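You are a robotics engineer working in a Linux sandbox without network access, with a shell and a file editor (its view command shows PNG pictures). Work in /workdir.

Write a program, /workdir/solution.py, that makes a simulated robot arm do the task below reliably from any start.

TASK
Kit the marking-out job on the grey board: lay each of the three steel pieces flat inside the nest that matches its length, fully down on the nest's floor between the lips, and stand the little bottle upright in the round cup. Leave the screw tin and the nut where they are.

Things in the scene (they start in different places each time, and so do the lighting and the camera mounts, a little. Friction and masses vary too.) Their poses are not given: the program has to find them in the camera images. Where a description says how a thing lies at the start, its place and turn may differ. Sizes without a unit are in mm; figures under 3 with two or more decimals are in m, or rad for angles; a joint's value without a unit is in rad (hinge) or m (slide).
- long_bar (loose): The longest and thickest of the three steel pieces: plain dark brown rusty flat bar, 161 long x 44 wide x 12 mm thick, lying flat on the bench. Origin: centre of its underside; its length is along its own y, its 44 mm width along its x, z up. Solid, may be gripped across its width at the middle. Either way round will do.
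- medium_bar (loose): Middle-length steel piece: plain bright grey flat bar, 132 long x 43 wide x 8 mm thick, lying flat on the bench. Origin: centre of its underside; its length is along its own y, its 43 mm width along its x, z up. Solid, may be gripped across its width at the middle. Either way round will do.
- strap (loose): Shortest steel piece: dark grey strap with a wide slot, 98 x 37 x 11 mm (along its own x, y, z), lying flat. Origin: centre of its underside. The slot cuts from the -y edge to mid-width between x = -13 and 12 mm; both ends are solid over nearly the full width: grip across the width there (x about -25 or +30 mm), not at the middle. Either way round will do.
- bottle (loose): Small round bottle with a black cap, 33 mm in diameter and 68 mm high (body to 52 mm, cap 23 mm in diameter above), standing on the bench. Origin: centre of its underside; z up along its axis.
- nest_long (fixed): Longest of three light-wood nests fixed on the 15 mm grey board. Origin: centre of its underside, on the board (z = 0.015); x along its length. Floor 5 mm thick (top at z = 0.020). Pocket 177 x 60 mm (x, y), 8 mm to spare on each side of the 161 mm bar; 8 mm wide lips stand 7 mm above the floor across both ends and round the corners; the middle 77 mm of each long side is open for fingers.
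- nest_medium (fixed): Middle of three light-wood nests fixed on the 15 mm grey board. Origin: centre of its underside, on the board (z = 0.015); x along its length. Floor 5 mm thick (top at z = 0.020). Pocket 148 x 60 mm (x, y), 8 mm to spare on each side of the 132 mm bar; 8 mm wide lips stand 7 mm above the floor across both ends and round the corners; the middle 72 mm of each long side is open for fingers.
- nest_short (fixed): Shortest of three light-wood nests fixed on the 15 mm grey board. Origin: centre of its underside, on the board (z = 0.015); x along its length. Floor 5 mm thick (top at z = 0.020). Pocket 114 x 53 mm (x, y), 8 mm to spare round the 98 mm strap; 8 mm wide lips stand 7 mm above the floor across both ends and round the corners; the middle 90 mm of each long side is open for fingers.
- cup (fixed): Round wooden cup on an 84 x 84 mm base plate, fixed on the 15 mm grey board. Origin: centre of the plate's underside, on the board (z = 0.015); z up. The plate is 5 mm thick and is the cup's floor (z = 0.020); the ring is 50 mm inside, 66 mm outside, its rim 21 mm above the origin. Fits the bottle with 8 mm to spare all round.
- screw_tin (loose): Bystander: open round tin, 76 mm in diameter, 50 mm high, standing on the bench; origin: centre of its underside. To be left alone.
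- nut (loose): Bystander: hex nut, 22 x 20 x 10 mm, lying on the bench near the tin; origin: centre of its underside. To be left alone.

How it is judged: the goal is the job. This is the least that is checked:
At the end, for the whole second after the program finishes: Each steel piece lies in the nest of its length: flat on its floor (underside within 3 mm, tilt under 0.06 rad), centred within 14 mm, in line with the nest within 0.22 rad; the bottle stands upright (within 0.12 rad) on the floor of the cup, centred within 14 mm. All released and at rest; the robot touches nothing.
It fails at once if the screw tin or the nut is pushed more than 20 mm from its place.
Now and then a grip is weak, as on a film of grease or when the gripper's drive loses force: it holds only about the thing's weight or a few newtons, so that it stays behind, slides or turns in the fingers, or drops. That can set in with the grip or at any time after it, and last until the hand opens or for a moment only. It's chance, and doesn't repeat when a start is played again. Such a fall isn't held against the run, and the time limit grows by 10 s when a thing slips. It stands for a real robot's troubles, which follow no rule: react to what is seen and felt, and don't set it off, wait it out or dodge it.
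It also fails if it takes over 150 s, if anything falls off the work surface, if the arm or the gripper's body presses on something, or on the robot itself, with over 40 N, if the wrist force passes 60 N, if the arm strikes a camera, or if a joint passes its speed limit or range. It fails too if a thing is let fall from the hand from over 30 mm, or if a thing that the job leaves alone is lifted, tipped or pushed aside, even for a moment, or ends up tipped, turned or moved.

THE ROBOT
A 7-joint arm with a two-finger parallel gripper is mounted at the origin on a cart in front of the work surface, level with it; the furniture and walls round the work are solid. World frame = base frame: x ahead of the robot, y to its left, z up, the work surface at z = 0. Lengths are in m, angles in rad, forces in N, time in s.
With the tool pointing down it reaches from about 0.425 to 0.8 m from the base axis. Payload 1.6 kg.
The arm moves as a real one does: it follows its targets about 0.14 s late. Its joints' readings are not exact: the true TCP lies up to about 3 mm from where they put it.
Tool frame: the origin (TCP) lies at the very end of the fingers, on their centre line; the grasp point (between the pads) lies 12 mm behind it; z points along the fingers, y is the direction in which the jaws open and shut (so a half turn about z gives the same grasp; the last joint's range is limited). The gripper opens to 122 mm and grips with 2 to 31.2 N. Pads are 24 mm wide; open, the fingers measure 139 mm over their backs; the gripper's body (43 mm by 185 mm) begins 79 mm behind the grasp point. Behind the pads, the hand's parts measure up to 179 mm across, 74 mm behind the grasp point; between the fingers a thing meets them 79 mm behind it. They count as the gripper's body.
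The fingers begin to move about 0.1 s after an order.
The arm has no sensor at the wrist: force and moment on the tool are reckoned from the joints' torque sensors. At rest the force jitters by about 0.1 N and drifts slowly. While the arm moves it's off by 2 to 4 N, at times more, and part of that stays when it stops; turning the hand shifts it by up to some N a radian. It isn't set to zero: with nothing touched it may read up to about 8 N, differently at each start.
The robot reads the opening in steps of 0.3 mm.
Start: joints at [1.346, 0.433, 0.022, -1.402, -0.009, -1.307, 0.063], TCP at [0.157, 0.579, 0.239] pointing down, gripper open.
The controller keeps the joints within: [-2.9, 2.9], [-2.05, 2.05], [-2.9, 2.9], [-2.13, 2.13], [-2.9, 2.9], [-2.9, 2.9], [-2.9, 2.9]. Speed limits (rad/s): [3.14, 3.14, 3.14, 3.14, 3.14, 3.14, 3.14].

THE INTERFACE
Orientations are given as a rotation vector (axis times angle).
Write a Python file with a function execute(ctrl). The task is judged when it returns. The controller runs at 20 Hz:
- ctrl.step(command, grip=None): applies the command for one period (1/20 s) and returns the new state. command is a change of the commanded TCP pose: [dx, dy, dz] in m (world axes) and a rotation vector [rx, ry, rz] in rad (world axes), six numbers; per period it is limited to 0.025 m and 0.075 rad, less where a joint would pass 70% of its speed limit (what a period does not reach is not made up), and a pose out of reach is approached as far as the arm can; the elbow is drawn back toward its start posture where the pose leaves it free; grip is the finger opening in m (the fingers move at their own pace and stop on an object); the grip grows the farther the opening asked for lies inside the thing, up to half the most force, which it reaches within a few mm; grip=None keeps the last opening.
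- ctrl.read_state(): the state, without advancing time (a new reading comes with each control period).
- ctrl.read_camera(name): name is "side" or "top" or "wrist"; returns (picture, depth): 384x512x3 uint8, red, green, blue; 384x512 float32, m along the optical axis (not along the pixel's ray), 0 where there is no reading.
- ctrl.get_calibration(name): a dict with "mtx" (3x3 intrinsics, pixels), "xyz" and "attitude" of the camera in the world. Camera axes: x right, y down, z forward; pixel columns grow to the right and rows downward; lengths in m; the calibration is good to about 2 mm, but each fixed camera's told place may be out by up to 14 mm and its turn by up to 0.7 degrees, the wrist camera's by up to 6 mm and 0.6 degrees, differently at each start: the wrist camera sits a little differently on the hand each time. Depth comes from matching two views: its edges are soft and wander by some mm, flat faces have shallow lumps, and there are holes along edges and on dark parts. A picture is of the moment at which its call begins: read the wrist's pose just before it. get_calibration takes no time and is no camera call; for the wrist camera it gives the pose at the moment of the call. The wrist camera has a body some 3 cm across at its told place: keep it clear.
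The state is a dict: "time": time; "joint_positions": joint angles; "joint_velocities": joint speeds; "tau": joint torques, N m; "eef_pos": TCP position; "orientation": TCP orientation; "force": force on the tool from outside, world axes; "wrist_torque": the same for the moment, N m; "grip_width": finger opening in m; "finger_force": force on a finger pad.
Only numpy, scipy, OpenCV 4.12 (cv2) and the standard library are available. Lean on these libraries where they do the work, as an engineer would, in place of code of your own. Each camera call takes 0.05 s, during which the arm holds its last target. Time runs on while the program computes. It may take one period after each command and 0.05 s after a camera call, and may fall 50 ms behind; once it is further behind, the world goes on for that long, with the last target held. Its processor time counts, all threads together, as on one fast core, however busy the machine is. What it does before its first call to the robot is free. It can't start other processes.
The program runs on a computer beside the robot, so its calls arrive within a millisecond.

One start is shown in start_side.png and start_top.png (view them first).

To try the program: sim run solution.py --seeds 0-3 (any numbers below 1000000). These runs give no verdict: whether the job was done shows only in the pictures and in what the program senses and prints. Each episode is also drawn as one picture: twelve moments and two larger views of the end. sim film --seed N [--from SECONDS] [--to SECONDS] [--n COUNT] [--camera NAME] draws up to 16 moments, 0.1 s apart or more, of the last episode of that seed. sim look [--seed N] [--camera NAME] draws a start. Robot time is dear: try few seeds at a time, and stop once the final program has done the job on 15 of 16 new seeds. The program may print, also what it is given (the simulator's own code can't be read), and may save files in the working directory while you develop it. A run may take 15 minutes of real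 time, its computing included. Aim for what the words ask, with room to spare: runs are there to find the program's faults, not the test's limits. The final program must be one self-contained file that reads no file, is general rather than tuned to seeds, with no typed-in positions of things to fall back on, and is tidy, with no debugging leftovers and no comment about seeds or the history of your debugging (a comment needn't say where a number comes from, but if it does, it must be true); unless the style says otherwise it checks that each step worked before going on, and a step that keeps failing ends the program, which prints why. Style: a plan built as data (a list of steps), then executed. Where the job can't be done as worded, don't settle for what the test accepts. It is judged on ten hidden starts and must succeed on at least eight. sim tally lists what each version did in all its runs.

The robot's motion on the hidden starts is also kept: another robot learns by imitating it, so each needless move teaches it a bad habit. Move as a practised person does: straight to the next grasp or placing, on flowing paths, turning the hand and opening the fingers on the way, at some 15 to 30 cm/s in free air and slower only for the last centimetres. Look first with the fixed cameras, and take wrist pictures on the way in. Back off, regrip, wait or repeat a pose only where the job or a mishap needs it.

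View /workdir/start_side.png

View /workdir/start_top.png

```bash
cd /workdir; ls -la; sim --help; nproc; python3 -c "import numpy,scipy,cv2;print(numpy.__version__,scipy.__version__,cv2.__version__)"; python3 -c "import matplotlib"
```

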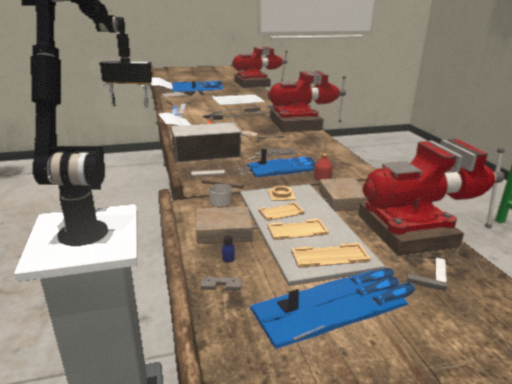

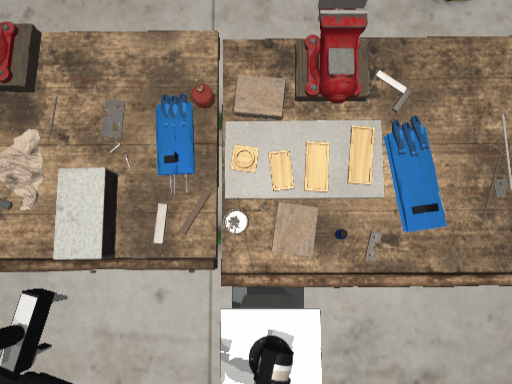

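```text
total 600
drwxr-xr-x  3 agent agent   4096 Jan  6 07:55 .
drwxr-xr-x 23 root  root    4096 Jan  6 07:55 ..
drwxr-xr-x  2 agent agent   4096 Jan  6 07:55 pics
-rw-r--r--  1 agent agent 300816 Jan  1  1970 start_side.png
-rw-r--r--  1 agent agent 294971 Jan  1  1970 start_top.png
usage: sim [-h] {run,look,film,tally} ...

positional arguments:
  {run,look,film,tally}

options:
  -h, --help            show this help message and exit
4
2.3.5 1.16.1 4.12.0
Traceback (most recent call last):
  File "<string>", line 1, in <module>
    import matplotlib
ModuleNotFoundError: No module named 'matplotlib'
```

```bash
cd /workdir; sim run -h; sim look -h; sim film -h; for s in 0 1 2 3; do sim look --seed $s; done; ls pics
```

```text
usage: sim run [-h] [--seeds SEEDS] [--film] program

positional arguments:
  program

options:
  -h, --help     show this help message and exit
  --seeds SEEDS
  --film
usage: sim look [-h] [--seed SEED] [--camera CAMERA]

options:
  -h, --help       show this help message and exit
  --seed SEED
  --camera CAMERA
usage: sim film [-h] [--seed SEED] [--from START] [--to STOP] [--n N]
                [--camera CAMERA]

options:
  -h, --help       show this help message and exit
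  --seed SEED
  --from START
  --to STOP
  --n N
  --camera CAMERA
picture: /workdir/pics/look_1.png
picture: /workdir/pics/look_2.png
picture: /workdir/pics/look_3.png
picture: /workdir/pics/look_4.png
look_1.png
look_2.png
look_3.png
look_4.png
```

View /workdir/pics/look_1.png

View /workdir/pics/look_2.png

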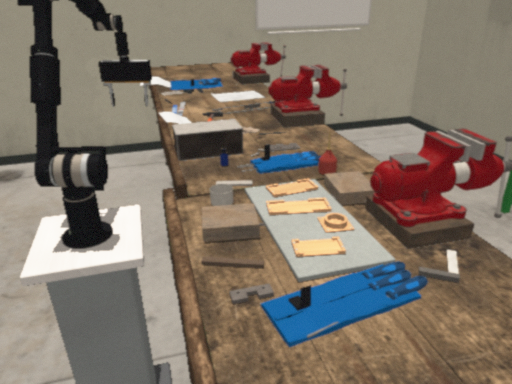

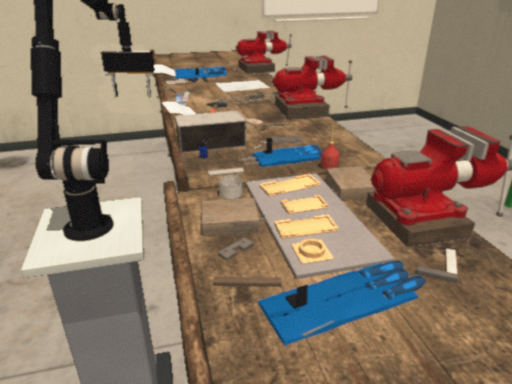

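```bash
cd /workdir; mkdir -p data; cat > cap.py <<'E'
import numpy as np, pickle, glob, time
def execute(ctrl):
    d={'state':ctrl.read_state()}
    for n in ('top','side','wrist'):
        c=ctrl.get_calibration(n); d[n]=[(c,)+tuple(ctrl.read_camera(n)) for _ in range(3 if n!='wrist' else 1)]
        print(n,c)
    print(d['state'])
    pickle.dump(d,open('/workdir/data/c_%d.pkl'%time.time_ns(),'wb'))
E
time sim run cap.py --seeds 0-5; ls -la data pics
```

```text
seed 0: ran (1.65 s)
  peaks (forces smoothed over 0.04 s; joint_speed as a share of its limit): {'wrist_N': 2.46, 'joint_speed': 0.02}
  printed:
    top {'mtx': array([[414.30691075,   0.        , 255.43071829],
           [  0.        , 414.30691075, 191.87370027],
           [  0.        ,   0.        ,   1.        ]]), 'xyz': array([0.38046111, 0.05055024, 1.35382669]), 'attitude': array([-2.1633443 ,  2.16976539, -0.11847266])}
    side {'mtx': array([[413.46792285,   0.        , 252.79109763],
           [  0.        , 413.46792285, 194.40628087],
           [  0.        ,   0.        ,   1.        ]]), 'xyz': array([ 0.2045317 , -1.11433561,  0.61924157]), 'attitude': array([-2.00933618,  0.28588882, -0.14013367])}
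    wrist {'mtx': array([[401.95478895,   0.        , 249.30869023],
           [  0.        , 401.95478895, 188.35649434],
           [  0.        ,   0.        ,   1.        ]]), 'xyz': array([0.16004233, 0.66001069, 0.37890216]), 'attitude': array([ 2.80605939, -0.37518752, -0.06706654])}
    {'time': 0.0, 'joint_positions': array([ 1.3444401 ,  0.44314275,  0.02603929, -1.41047486, -0.00334453,
           -1.30413169,  0.06515413]), 'joint_velocities': array([ 0.00307976, -0.01461754, -0.00230691,  0.01509913, -0.00340487,
            0.0006979 , -0.00401415]), 'tau': array([  1.19208605, -21.1509018 ,  -0.16334231,   8.39857944,
             0.31280855,  -1.18893722,  -0.19792146]), 'eef_pos': array([0.15374264, 0.57750603, 0.2287153 ]), 'orientation': array([ 2.49365172,  1.90318707, -0.02713254]), 'force': array([ 2.94165598,  3.50092931, -5.72671911]), 'wrist_torque': array([ 0.46725163, -0.74785718, -0.21808438]), 'finger_force': 0.0, 'grip_width': 0.121858}
seed 1: ran (1.65 s)
  peaks (forces smoothed over 0.04 s; joint_speed as a share of its limit): {'wrist_N': 2.46, 'joint_speed': 0.02}
  printed:
    top {'mtx': array([[414.30691075,   0.        , 255.43071829],
           [  0.        , 414.30691075, 191.87370027],
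           [  0.        ,   0.        ,   1.        ]]), 'xyz': array([0.37034313, 0.04287952, 1.34299098]), 'attitude': array([-2.15794401,  2.1992907 , -0.09212262])}
    side {'mtx': array([[413.46792285,   0.        , 252.79109763],
           [  0.        , 413.46792285, 194.40628087],
           [  0.        ,   0.        ,   1.        ]]), 'xyz': array([ 0.22233719, -1.11017561,  0.64340554]), 'attitude': array([-2.04956022,  0.26839619, -0.14339187])}
    wrist {'mtx': array([[401.95478895,   0.        , 249.30869023],
           [  0.        , 401.95478895, 188.35649434],
           [  0.        ,   0.        ,   1.        ]]), 'xyz': array([0.16004186, 0.66001086, 0.37890197]), 'attitude': array([ 2.80605939, -0.37518752, -0.06706654])}
    {'time': 0.0, 'joint_positions': array([ 1.34446815,  0.44316846,  0.02600018, -1.41050277, -0.00333661,
           -1.30405751,  0.0650987 ]), 'joint_velocities': array([ 0.00316676, -0.01439657, -0.00117173,  0.01561385, -0.00333018,
            0.00024627, -0.00384369]), 'tau': array([  0.7426697 , -17.74688973,  -0.07362216,   9.83675312,
            -0.41519479,   0.86941065,  -0.18775389]), 'eef_pos': array([0.15374584, 0.57751458, 0.22869004]), 'orientation': array([ 2.49361435,  1.90324867, -0.02710025]), 'force': array([-0.0734553 , -4.8725502 , -1.51812813]), 'wrist_torque': array([-0.236503  ,  0.06353228, -0.20747697]), 'finger_force': 0.0, 'grip_width': 0.121858}
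seed 2: ran (1.65 s)
  peaks (forces smoothed over 0.04 s; joint_speed as a share of its limit): {'wrist_N': 2.46, 'joint_speed': 0.02}
  printed:
    top {'mtx': array([[414.30691075,   0.        , 255.43071829],
           [  0.        , 414.30691075, 191.87370027],
           [  0.        ,   0.        ,   1.        ]]), 'xyz': array([0.36362819, 0.03152911, 1.38079795]), 'attitude': array([-2.12877619,  2.19582388, -0.11044377])}
    side {'mtx': array([[413.46792285,   0.        , 252.79109763],
           [  0.        , 413.46792285, 194.40628087],
           [  0.        ,   0.        ,   1.        ]]), 'xyz': array([ 0.22962947, -1.11029988,  0.63990756]), 'attitude': array([-2.005276  ,  0.26354768, -0.14832481])}
    wrist {'mtx': array([[401.95478895,   0.        , 249.30869023],
           [  0.        , 401.95478895, 188.35649434],
           [  0.        ,   0.        ,   1.        ]]), 'xyz': array([0.16004628, 0.66000926, 0.37890423]), 'attitude': array([ 2.80605939, -0.37518752, -0.06706654])}
    {'time': 0.0, 'joint_positions': array([ 1.3445059 ,  0.44316942,  0.02601822, -1.41047747, -0.00336713,
           -1.30403501,  0.06511739]), 'joint_velocities': array([ 4.04564927e-03, -1.41591773e-02, -1.45757428e-03,  1.46653585e-02,
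           -3.40363383e-03, -5.73272709e-05, -4.02761341e-03]), 'tau': array([ -0.18217711, -20.53072782,  -1.39097035,   9.92603334,
            -0.96196444,  -0.03982155,  -0.04096793]), 'eef_pos': array([0.15372756, 0.57753947, 0.22869937]), 'orientation': array([ 2.49358469,  1.9033117 , -0.02702217]), 'force': array([-0.23918801, -0.59469204, -5.32302346]), 'wrist_torque': array([ 0.16766153,  0.37577966, -0.05078047]), 'finger_force': 0.0, 'grip_width': 0.121858}
seed 3: ran (1.65 s)
  peaks (forces smoothed over 0.04 s; joint_speed as a share of its limit): {'wrist_N': 2.46, 'joint_speed': 0.02}
  printed:
    top {'mtx': array([[414.30691075,   0.        , 255.43071829],
           [  0.        , 414.30691075, 191.87370027],
           [  0.        ,   0.        ,   1.        ]]), 'xyz': array([0.37794762, 0.03160103, 1.37402718]), 'attitude': array([-2.16200266,  2.1883802 , -0.10085418])}
    side {'mtx': array([[413.46792285,   0.        , 252.79109763],
           [  0.        , 413.46792285, 194.40628087],
           [  0.        ,   0.        ,   1.        ]]), 'xyz': array([ 0.20396707, -1.10918444,  0.63800121]), 'attitude': array([-2.03809053,  0.23955801, -0.18790331])}
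    wrist {'mtx': array([[401.95478895,   0.        , 249.30869023],
           [  0.        , 401.95478895, 188.35649434],
           [  0.        ,   0.        ,   1.        ]]), 'xyz': array([0.16004379, 0.66001022, 0.37890171]), 'attitude': array([ 2.80605939, -0.37518752, -0.06706654])}
    {'time': 0.0, 'joint_positions': array([ 1.3444787 ,  0.44316437,  0.02599021, -1.41048066, -0.00329886,
           -1.30407229,  0.06512623]), 'joint_velocities': array([ 0.00373507, -0.01404175, -0.00193156,  0.01480389, -0.0036919 ,
           -0.00056739, -0.00410521]), 'tau': array([  0.96417175, -16.32471379,  -0.13864754,   6.39810992,
             0.07865042,  -0.37397246,  -0.0306357 ]), 'eef_pos': array([0.15373476, 0.57752067, 0.22870024]), 'orientation': array([ 2.49367364,  1.90322218, -0.02712001]), 'force': array([2.11914662, 1.01029321, 2.18787123]), 'wrist_torque': array([ 0.14178003, -0.17949603, -0.06007998]), 'finger_force': 0.0, 'grip_width': 0.121858}
seed 4: ran (1.73 s, 0.08 s of it while the program computed)
  peaks (forces smoothed over 0.04 s; joint_speed as a share of its limit): {'wrist_N': 2.46, 'joint_speed': 0.02}
  printed:
    top {'mtx': array([[414.30691075,   0.        , 255.43071829],
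           [  0.        , 414.30691075, 191.87370027],
           [  0.        ,   0.        ,   1.        ]]), 'xyz': array([0.37417377, 0.03992475, 1.3360922 ]), 'attitude': array([-2.12617908,  2.20820792, -0.12608347])}
    side {'mtx': array([[413.46792285,   0.        , 252.79109763],
           [  0.        , 413.46792285, 194.40628087],
           [  0.        ,   0.        ,   1.        ]]), 'xyz': array([ 0.21098467, -1.11165963,  0.6441909 ]), 'attitude': array([-2.02730473,  0.24910409, -0.17422   ])}
    wrist {'mtx': array([[401.95478895,   0.        , 249.30869023],
           [  0.        , 401.95478895, 188.35649434],
           [  0.        ,   0.        ,   1.        ]]), 'xyz': array([0.16004004, 0.66001149, 0.37890169]), 'attitude': array([ 2.80605939, -0.37518752, -0.06706654])}
    {'time': 0.0, 'joint_positions': array([ 1.34447476,  0.44316964,  0.0260103 , -1.41045817, -0.00333076,
           -1.3040742 ,  0.06506537]), 'joint_velocities': array([ 0.00350272, -0.01463534, -0.0020873 ,  0.01523945, -0.0034637 ,
           -0.00032455, -0.00410675]), 'tau': array([ -3.28804245, -18.20437954,  -3.66702758,   9.38643019,
            -2.2585424 ,   0.70289746,  -0.38184142]), 'eef_pos': array([0.15373821, 0.57753112, 0.228706  ]), 'orientation': array([ 2.49358962,  1.90332306, -0.02707907]), 'force': array([-6.42949135, -1.46454816, -1.4120942 ]), 'wrist_torque': array([-0.13609926,  0.99594892, -0.38416724]), 'finger_force': 0.0, 'grip_width': 0.121858}
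seed 5: ran (1.65 s)
  peaks (forces smoothed over 0.04 s; joint_speed as a share of its limit): {'wrist_N': 2.46, 'joint_speed': 0.02}
  printed:
    top {'mtx': array([[414.30691075,   0.        , 255.43071829],
           [  0.        , 414.30691075, 191.87370027],
           [  0.        ,   0.        ,   1.        ]]), 'xyz': array([0.3511062 , 0.0386598 , 1.36845092]), 'attitude': array([-2.1349638 ,  2.18920187, -0.13079753])}
    side {'mtx': array([[413.46792285,   0.        , 252.79109763],
           [  0.        , 413.46792285, 194.40628087],
           [  0.        ,   0.        ,   1.        ]]), 'xyz': array([ 0.22889175, -1.12115382,  0.63372483]), 'attitude': array([-2.01175197,  0.24519828, -0.12808667])}
    wrist {'mtx': array([[401.95478895,   0.        , 249.30869023],
           [  0.        , 401.95478895, 188.35649434],
           [  0.        ,   0.        ,   1.        ]]), 'xyz': array([0.16004679, 0.6600091 , 0.37890416]), 'attitude': array([ 2.80605939, -0.37518752, -0.06706654])}
    {'time': 0.0, 'joint_positions': array([ 1.34448081,  0.4431399 ,  0.02600301, -1.41052343, -0.00332543,
           -1.30410944,  0.06505687]), 'joint_velocities': array([ 0.00338291, -0.01489854, -0.00163321,  0.01508985, -0.00342963,
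           -0.00095579, -0.00445172]), 'tau': array([ -0.36353857, -18.48062131,  -0.93186201,  10.12934519,
             0.20616544,   1.4946779 ,   0.7465736 ]), 'eef_pos': array([0.1537287 , 0.57749294, 0.22869896]), 'orientation': array([ 2.49354602,  1.90330401, -0.02716385]), 'force': array([-0.09447238, -3.79192924, -1.06526986]), 'wrist_torque': array([-1.07598955, -0.17679992,  0.73167435]), 'finger_force': 0.0, 'grip_width': 0.121858}
6 run
data:
total 56480
drwxr-xr-x 2 agent agent    4096 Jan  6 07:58 .
drwxr-xr-x 4 agent agent    4096 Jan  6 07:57 ..
-rw-r--r-- 1 agent agent 9636017 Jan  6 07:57 c_1799222273008607845.pkl
-rw-r--r-- 1 agent agent 9636017 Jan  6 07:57 c_1799222273109099399.pkl
-rw-r--r-- 1 agent agent 9636017 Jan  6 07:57 c_1799222274090413396.pkl
-rw-r--r-- 1 agent agent 9636017 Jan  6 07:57 c_1799222274614504986.pkl
-rw-r--r-- 1 agent agent 9636017 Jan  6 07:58 c_1799222281724004354.pkl
-rw-r--r-- 1 agent agent 9636017 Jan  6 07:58 c_1799222281862298131.pkl

pics:
total 1216
drwxr-xr-x 2 agent agent   4096 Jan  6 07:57 .
drwxr-xr-x 4 agent agent   4096 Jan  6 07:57 ..
-rw-r--r-- 1 agent agent 305789 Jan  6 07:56 look_1.png
-rw-r--r-- 1 agent agent 307564 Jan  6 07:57 look_2.png
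-rw-r--r-- 1 agent agent 308923 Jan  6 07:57 look_3.png
-rw-r--r-- 1 agent agent 306386 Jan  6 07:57 look_4.png

real	0m30.552s
user	0m0.041s
sys	0m0.008s
```

```bash
cd /workdir; cat > viz.py <<'E'
import numpy as np, pickle, glob, cv2
from scipy.spatial.transform import Rotation as Rot
def cloud(c,d):
    K=c['mtx']; v,u=np.mgrid[:384,:512]
    p=np.stack([(u-K[0,2])/K[0,0]*d,(v-K[1,2])/K[1,1]*d,d],-1)
    return p@Rot.from_rotvec(c['attitude']).as_matrix().T+c['xyz']
def hm(z,d,lo=-.01,hi=.04):
    h=cv2.applyColorMap(np.clip((z-lo)/(hi-lo)*255,0,255).astype(np.uint8),cv2.COLORMAP_TURBO); h[d==0]=0; return h
if __name__=='__main__':
  rows=[]
  for i,f in enumerate(sorted(glob.glob('data/c_*.pkl'))):
    D=pickle.load(open(f,'rb')); c,im,d=D['top'][0]
    P=cloud(c,d); print(c['xyz'], np.median(P[100:250,100:400,2]), np.std((D['top'][1][2]-d)[(d>0)&(D['top'][1][2]>0)&(abs(D['top'][1][2]-d)<.05)]))
    r=np.hstack([im[70:290,110:440,::-1],hm(P[...,2],d)[70:290,110:440]])
    rows.append(cv2.resize(r,None,fx=2.6,fy=2.6,interpolation=cv2.INTER_CUBIC))
  cv2.imwrite('a.png',np.vstack(rows[:3]));cv2.imwrite('b.png',np.vstack(rows[3:6]))
E
python3 viz.py
```

View /workdir/a.png

View /workdir/b.png

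```text
[0.37034313 0.04287952 1.34299098] 0.0016193124555630156 0.0066896575
[0.37794762 0.03160103 1.37402718] 0.012297880193329447 0.006791278
[0.38046111 0.05055024 1.35382669] 0.017079907907794456 0.0067028846
[0.36362819 0.03152911 1.38079795] 0.013473942838951536 0.006831486
[0.3511062  0.0386598  1.36845092] 0.0005603986125332083 0.006926871
[0.37417377 0.03992475 1.3360922 ] -0.0028390763070721414 0.006755095
```

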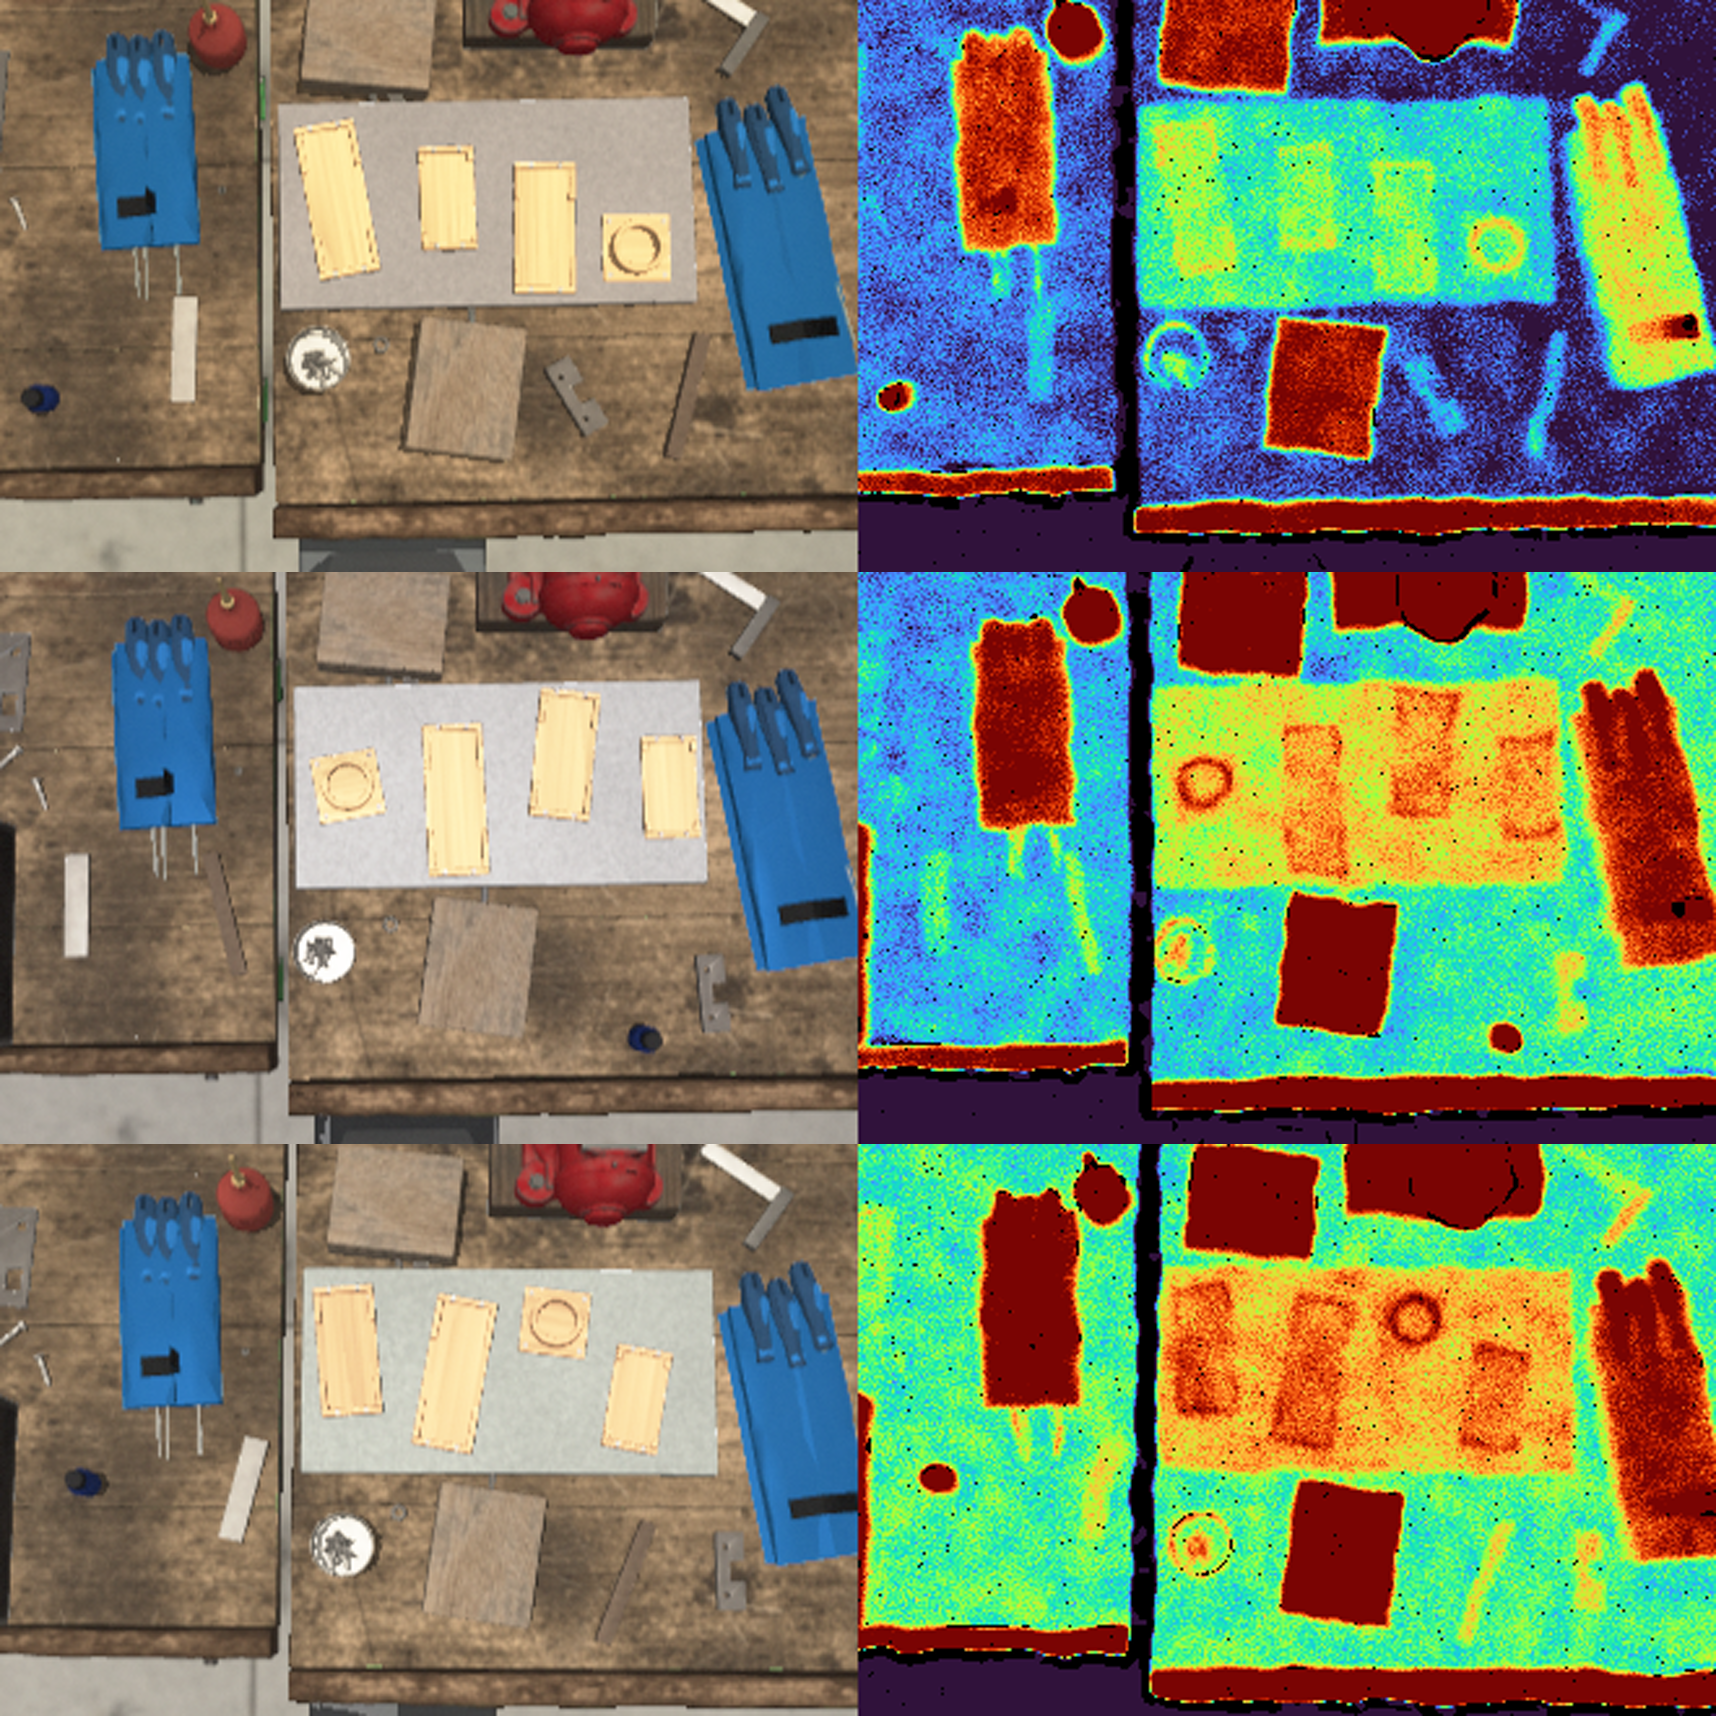

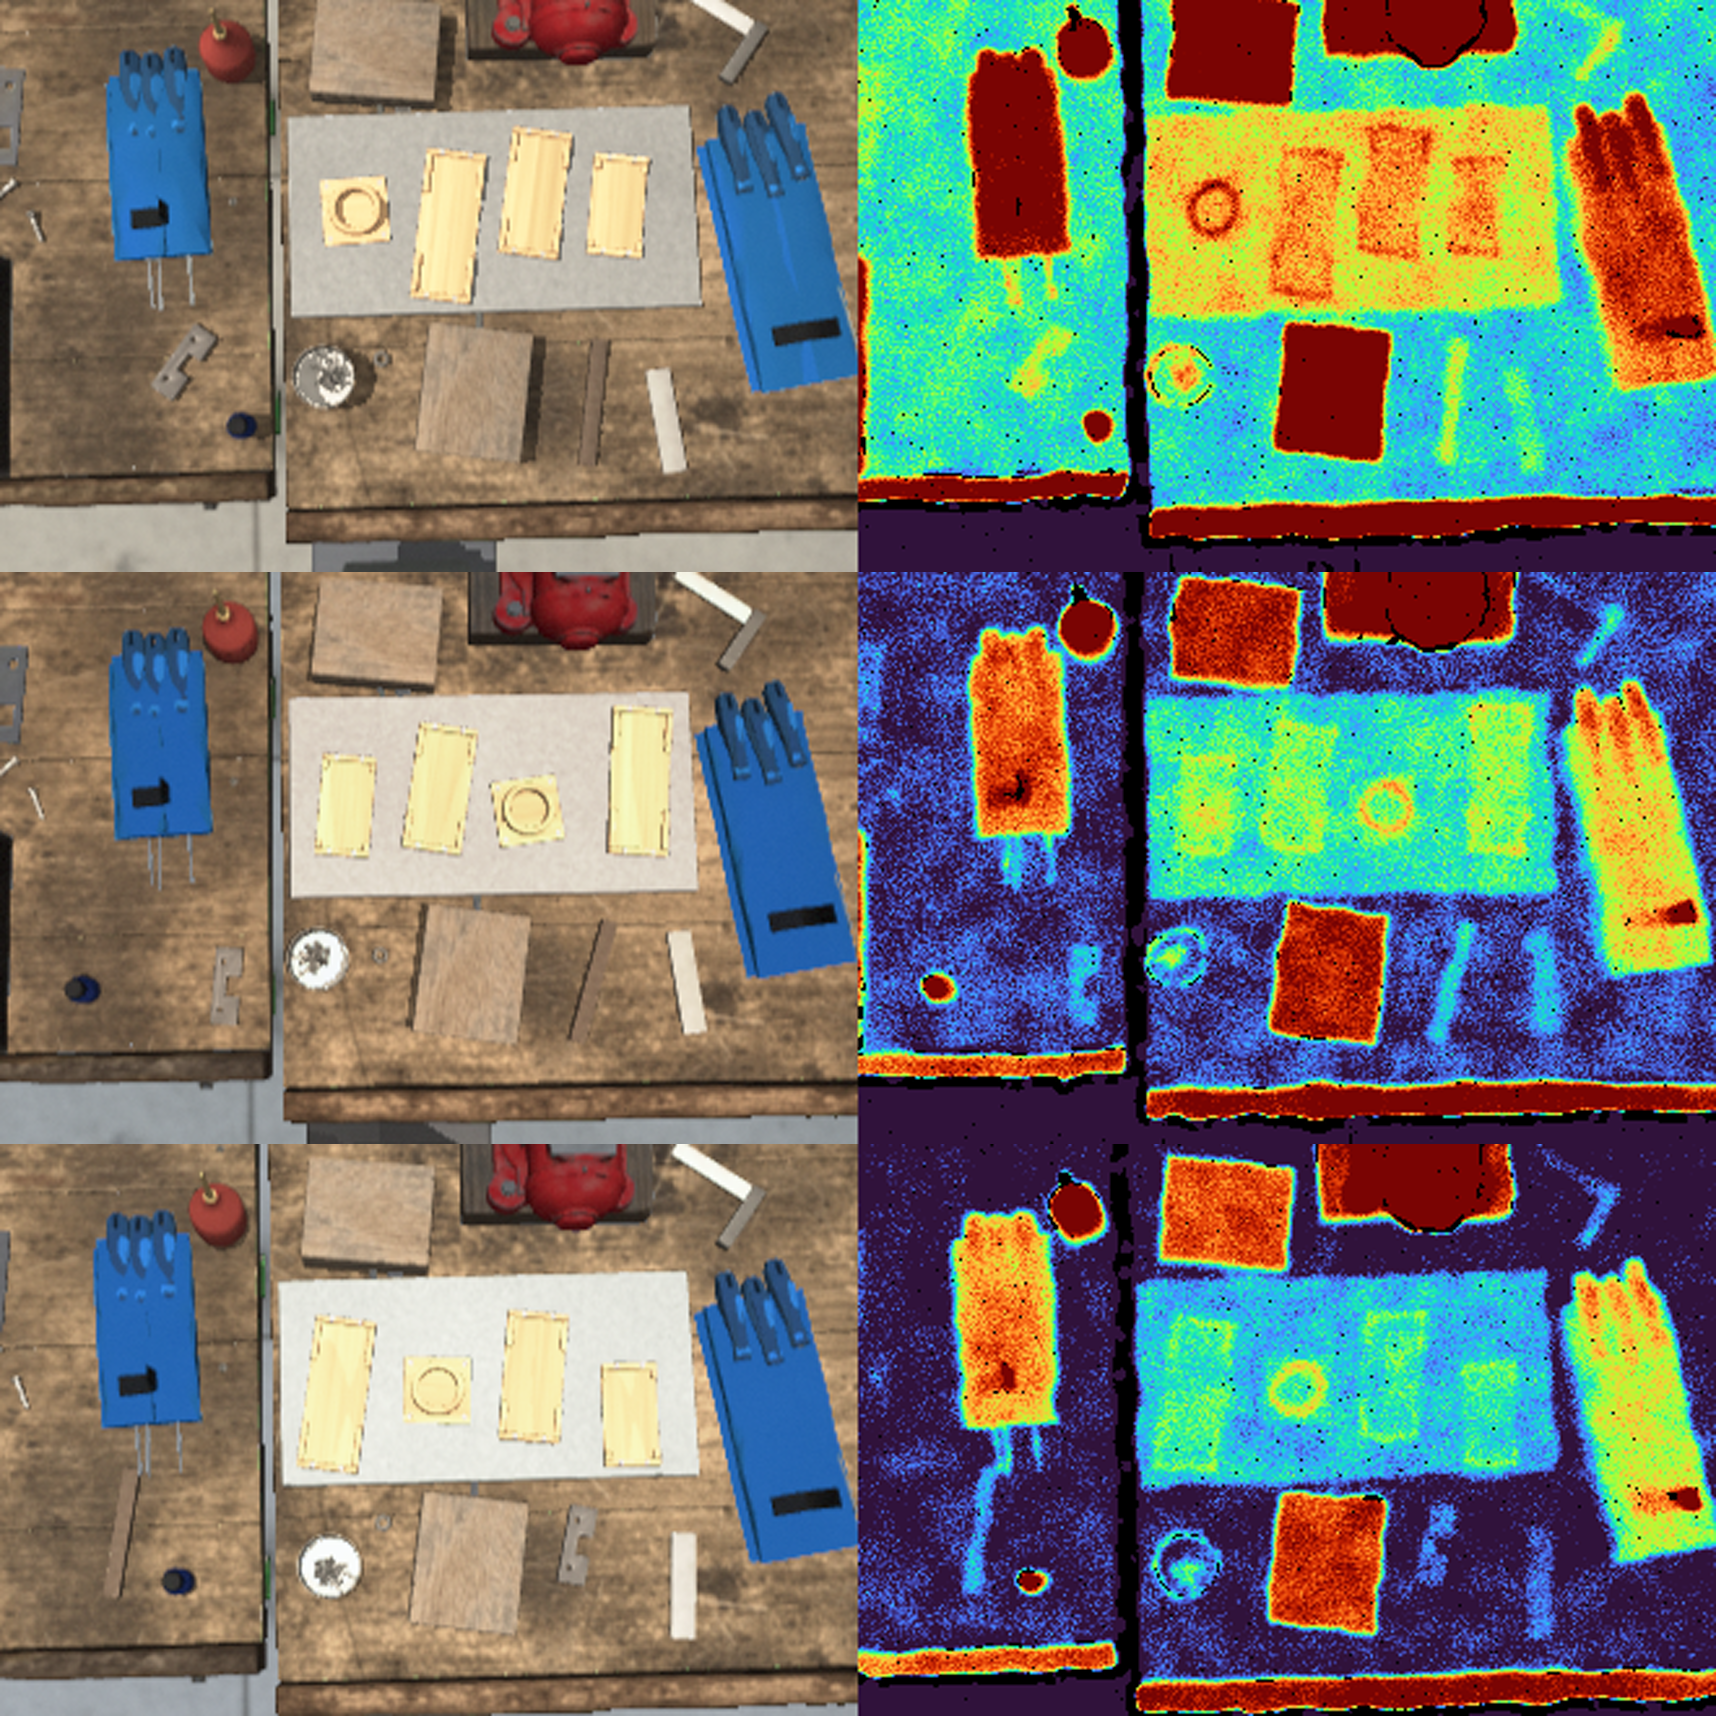

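```bash
cd /workdir; cat > v2.py <<'E'
from viz import *
fs=sorted(glob.glob('data/c_*.pkl'))
D=pickle.load(open(fs[2],'rb'))
s=D['state'];c=D['wrist'][0][0]
R=Rot.from_rotvec(s['orientation']).as_matrix()
print(R.T@(c['xyz']-s['eef_pos'])); print(R.T@Rot.from_rotvec(c['attitude']).as_matrix())
c,im,d=D['top'][0]
K=c['mtx'];Rc=Rot.from_rotvec(c['attitude']).as_matrix()
xs=np.arange(1.1,0.2,-.001);ys=np.arange(.9,-.6,-.001)
X,Y=np.meshgrid(xs,ys,indexing='ij')
p=(np.stack([X,Y,0*X+.012],-1)-c['xyz'])@Rc
u=(p[...,0]/p[...,2]*K[0,0]+K[0,2]).astype('f4');v=(p[...,1]/p[...,2]*K[0,0]+K[1,2]).astype('f4')
o=cv2.remap(im[...,::-1],u,v,cv2.INTER_CUBIC)
z=cloud(c,d)[...,2]-.012
h=cv2.remap(hm(z,d,0,.2),u,v,cv2.INTER_NEAREST)
for a in(o,h):
  for x in np.arange(.3,1.1,.1): r=int((1.1-x)*1000); cv2.line(a,(0,r),(1500,r),(255,255,255),1); cv2.putText(a,'%.1f'%x,(0,r),0,.6,(0,255,255),2)
  for y in np.arange(-.5,.9,.1): r=int((.9-y)*1000); cv2.line(a,(r,0),(r,900),(255,255,255),1); cv2.putText(a,'%.1f'%y,(r,20),0,.6,(0,255,255),2)
  for rr in (425,800): cv2.circle(a,(900,1100),rr,(0,255,0),1)
cv2.imwrite('a.png',np.vstack([o,h]))
for u_,v_ in[(85,210),(295,230),(260,95),(175,140),(415,180),(340,60),(300,280),(203,95)]: print(u_,v_,np.median(z[v_-3:v_+3,u_-3:u_+3]))
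c,im,d=D['wrist'][0]
cv2.imwrite('b.png',cv2.resize(np.hstack([im[...,::-1],hm(d,d,.05,.3)]),None,fx=1.7,fy=1.7))
E
python3 v2.py
```

View /workdir/a.png

View /workdir/b.png

```text
[ 0.07875543 -0.01672999 -0.15139514]
[[ 3.27868608e-04 -9.56278273e-01 -2.92458129e-01]
 [ 9.99998869e-01 -1.15708851e-04  1.49942181e-03]
 [-1.46770449e-03 -2.92458290e-01  9.56277154e-01]]
85 210 0.11756246031507202
295 230 0.043095618910610325
260 95 0.04028617768546029
175 140 0.0349844081496843
415 180 0.026914115797526127
340 60 0.2026692854950184
300 280 0.048667312732938686
203 95 0.05612289133481464
```

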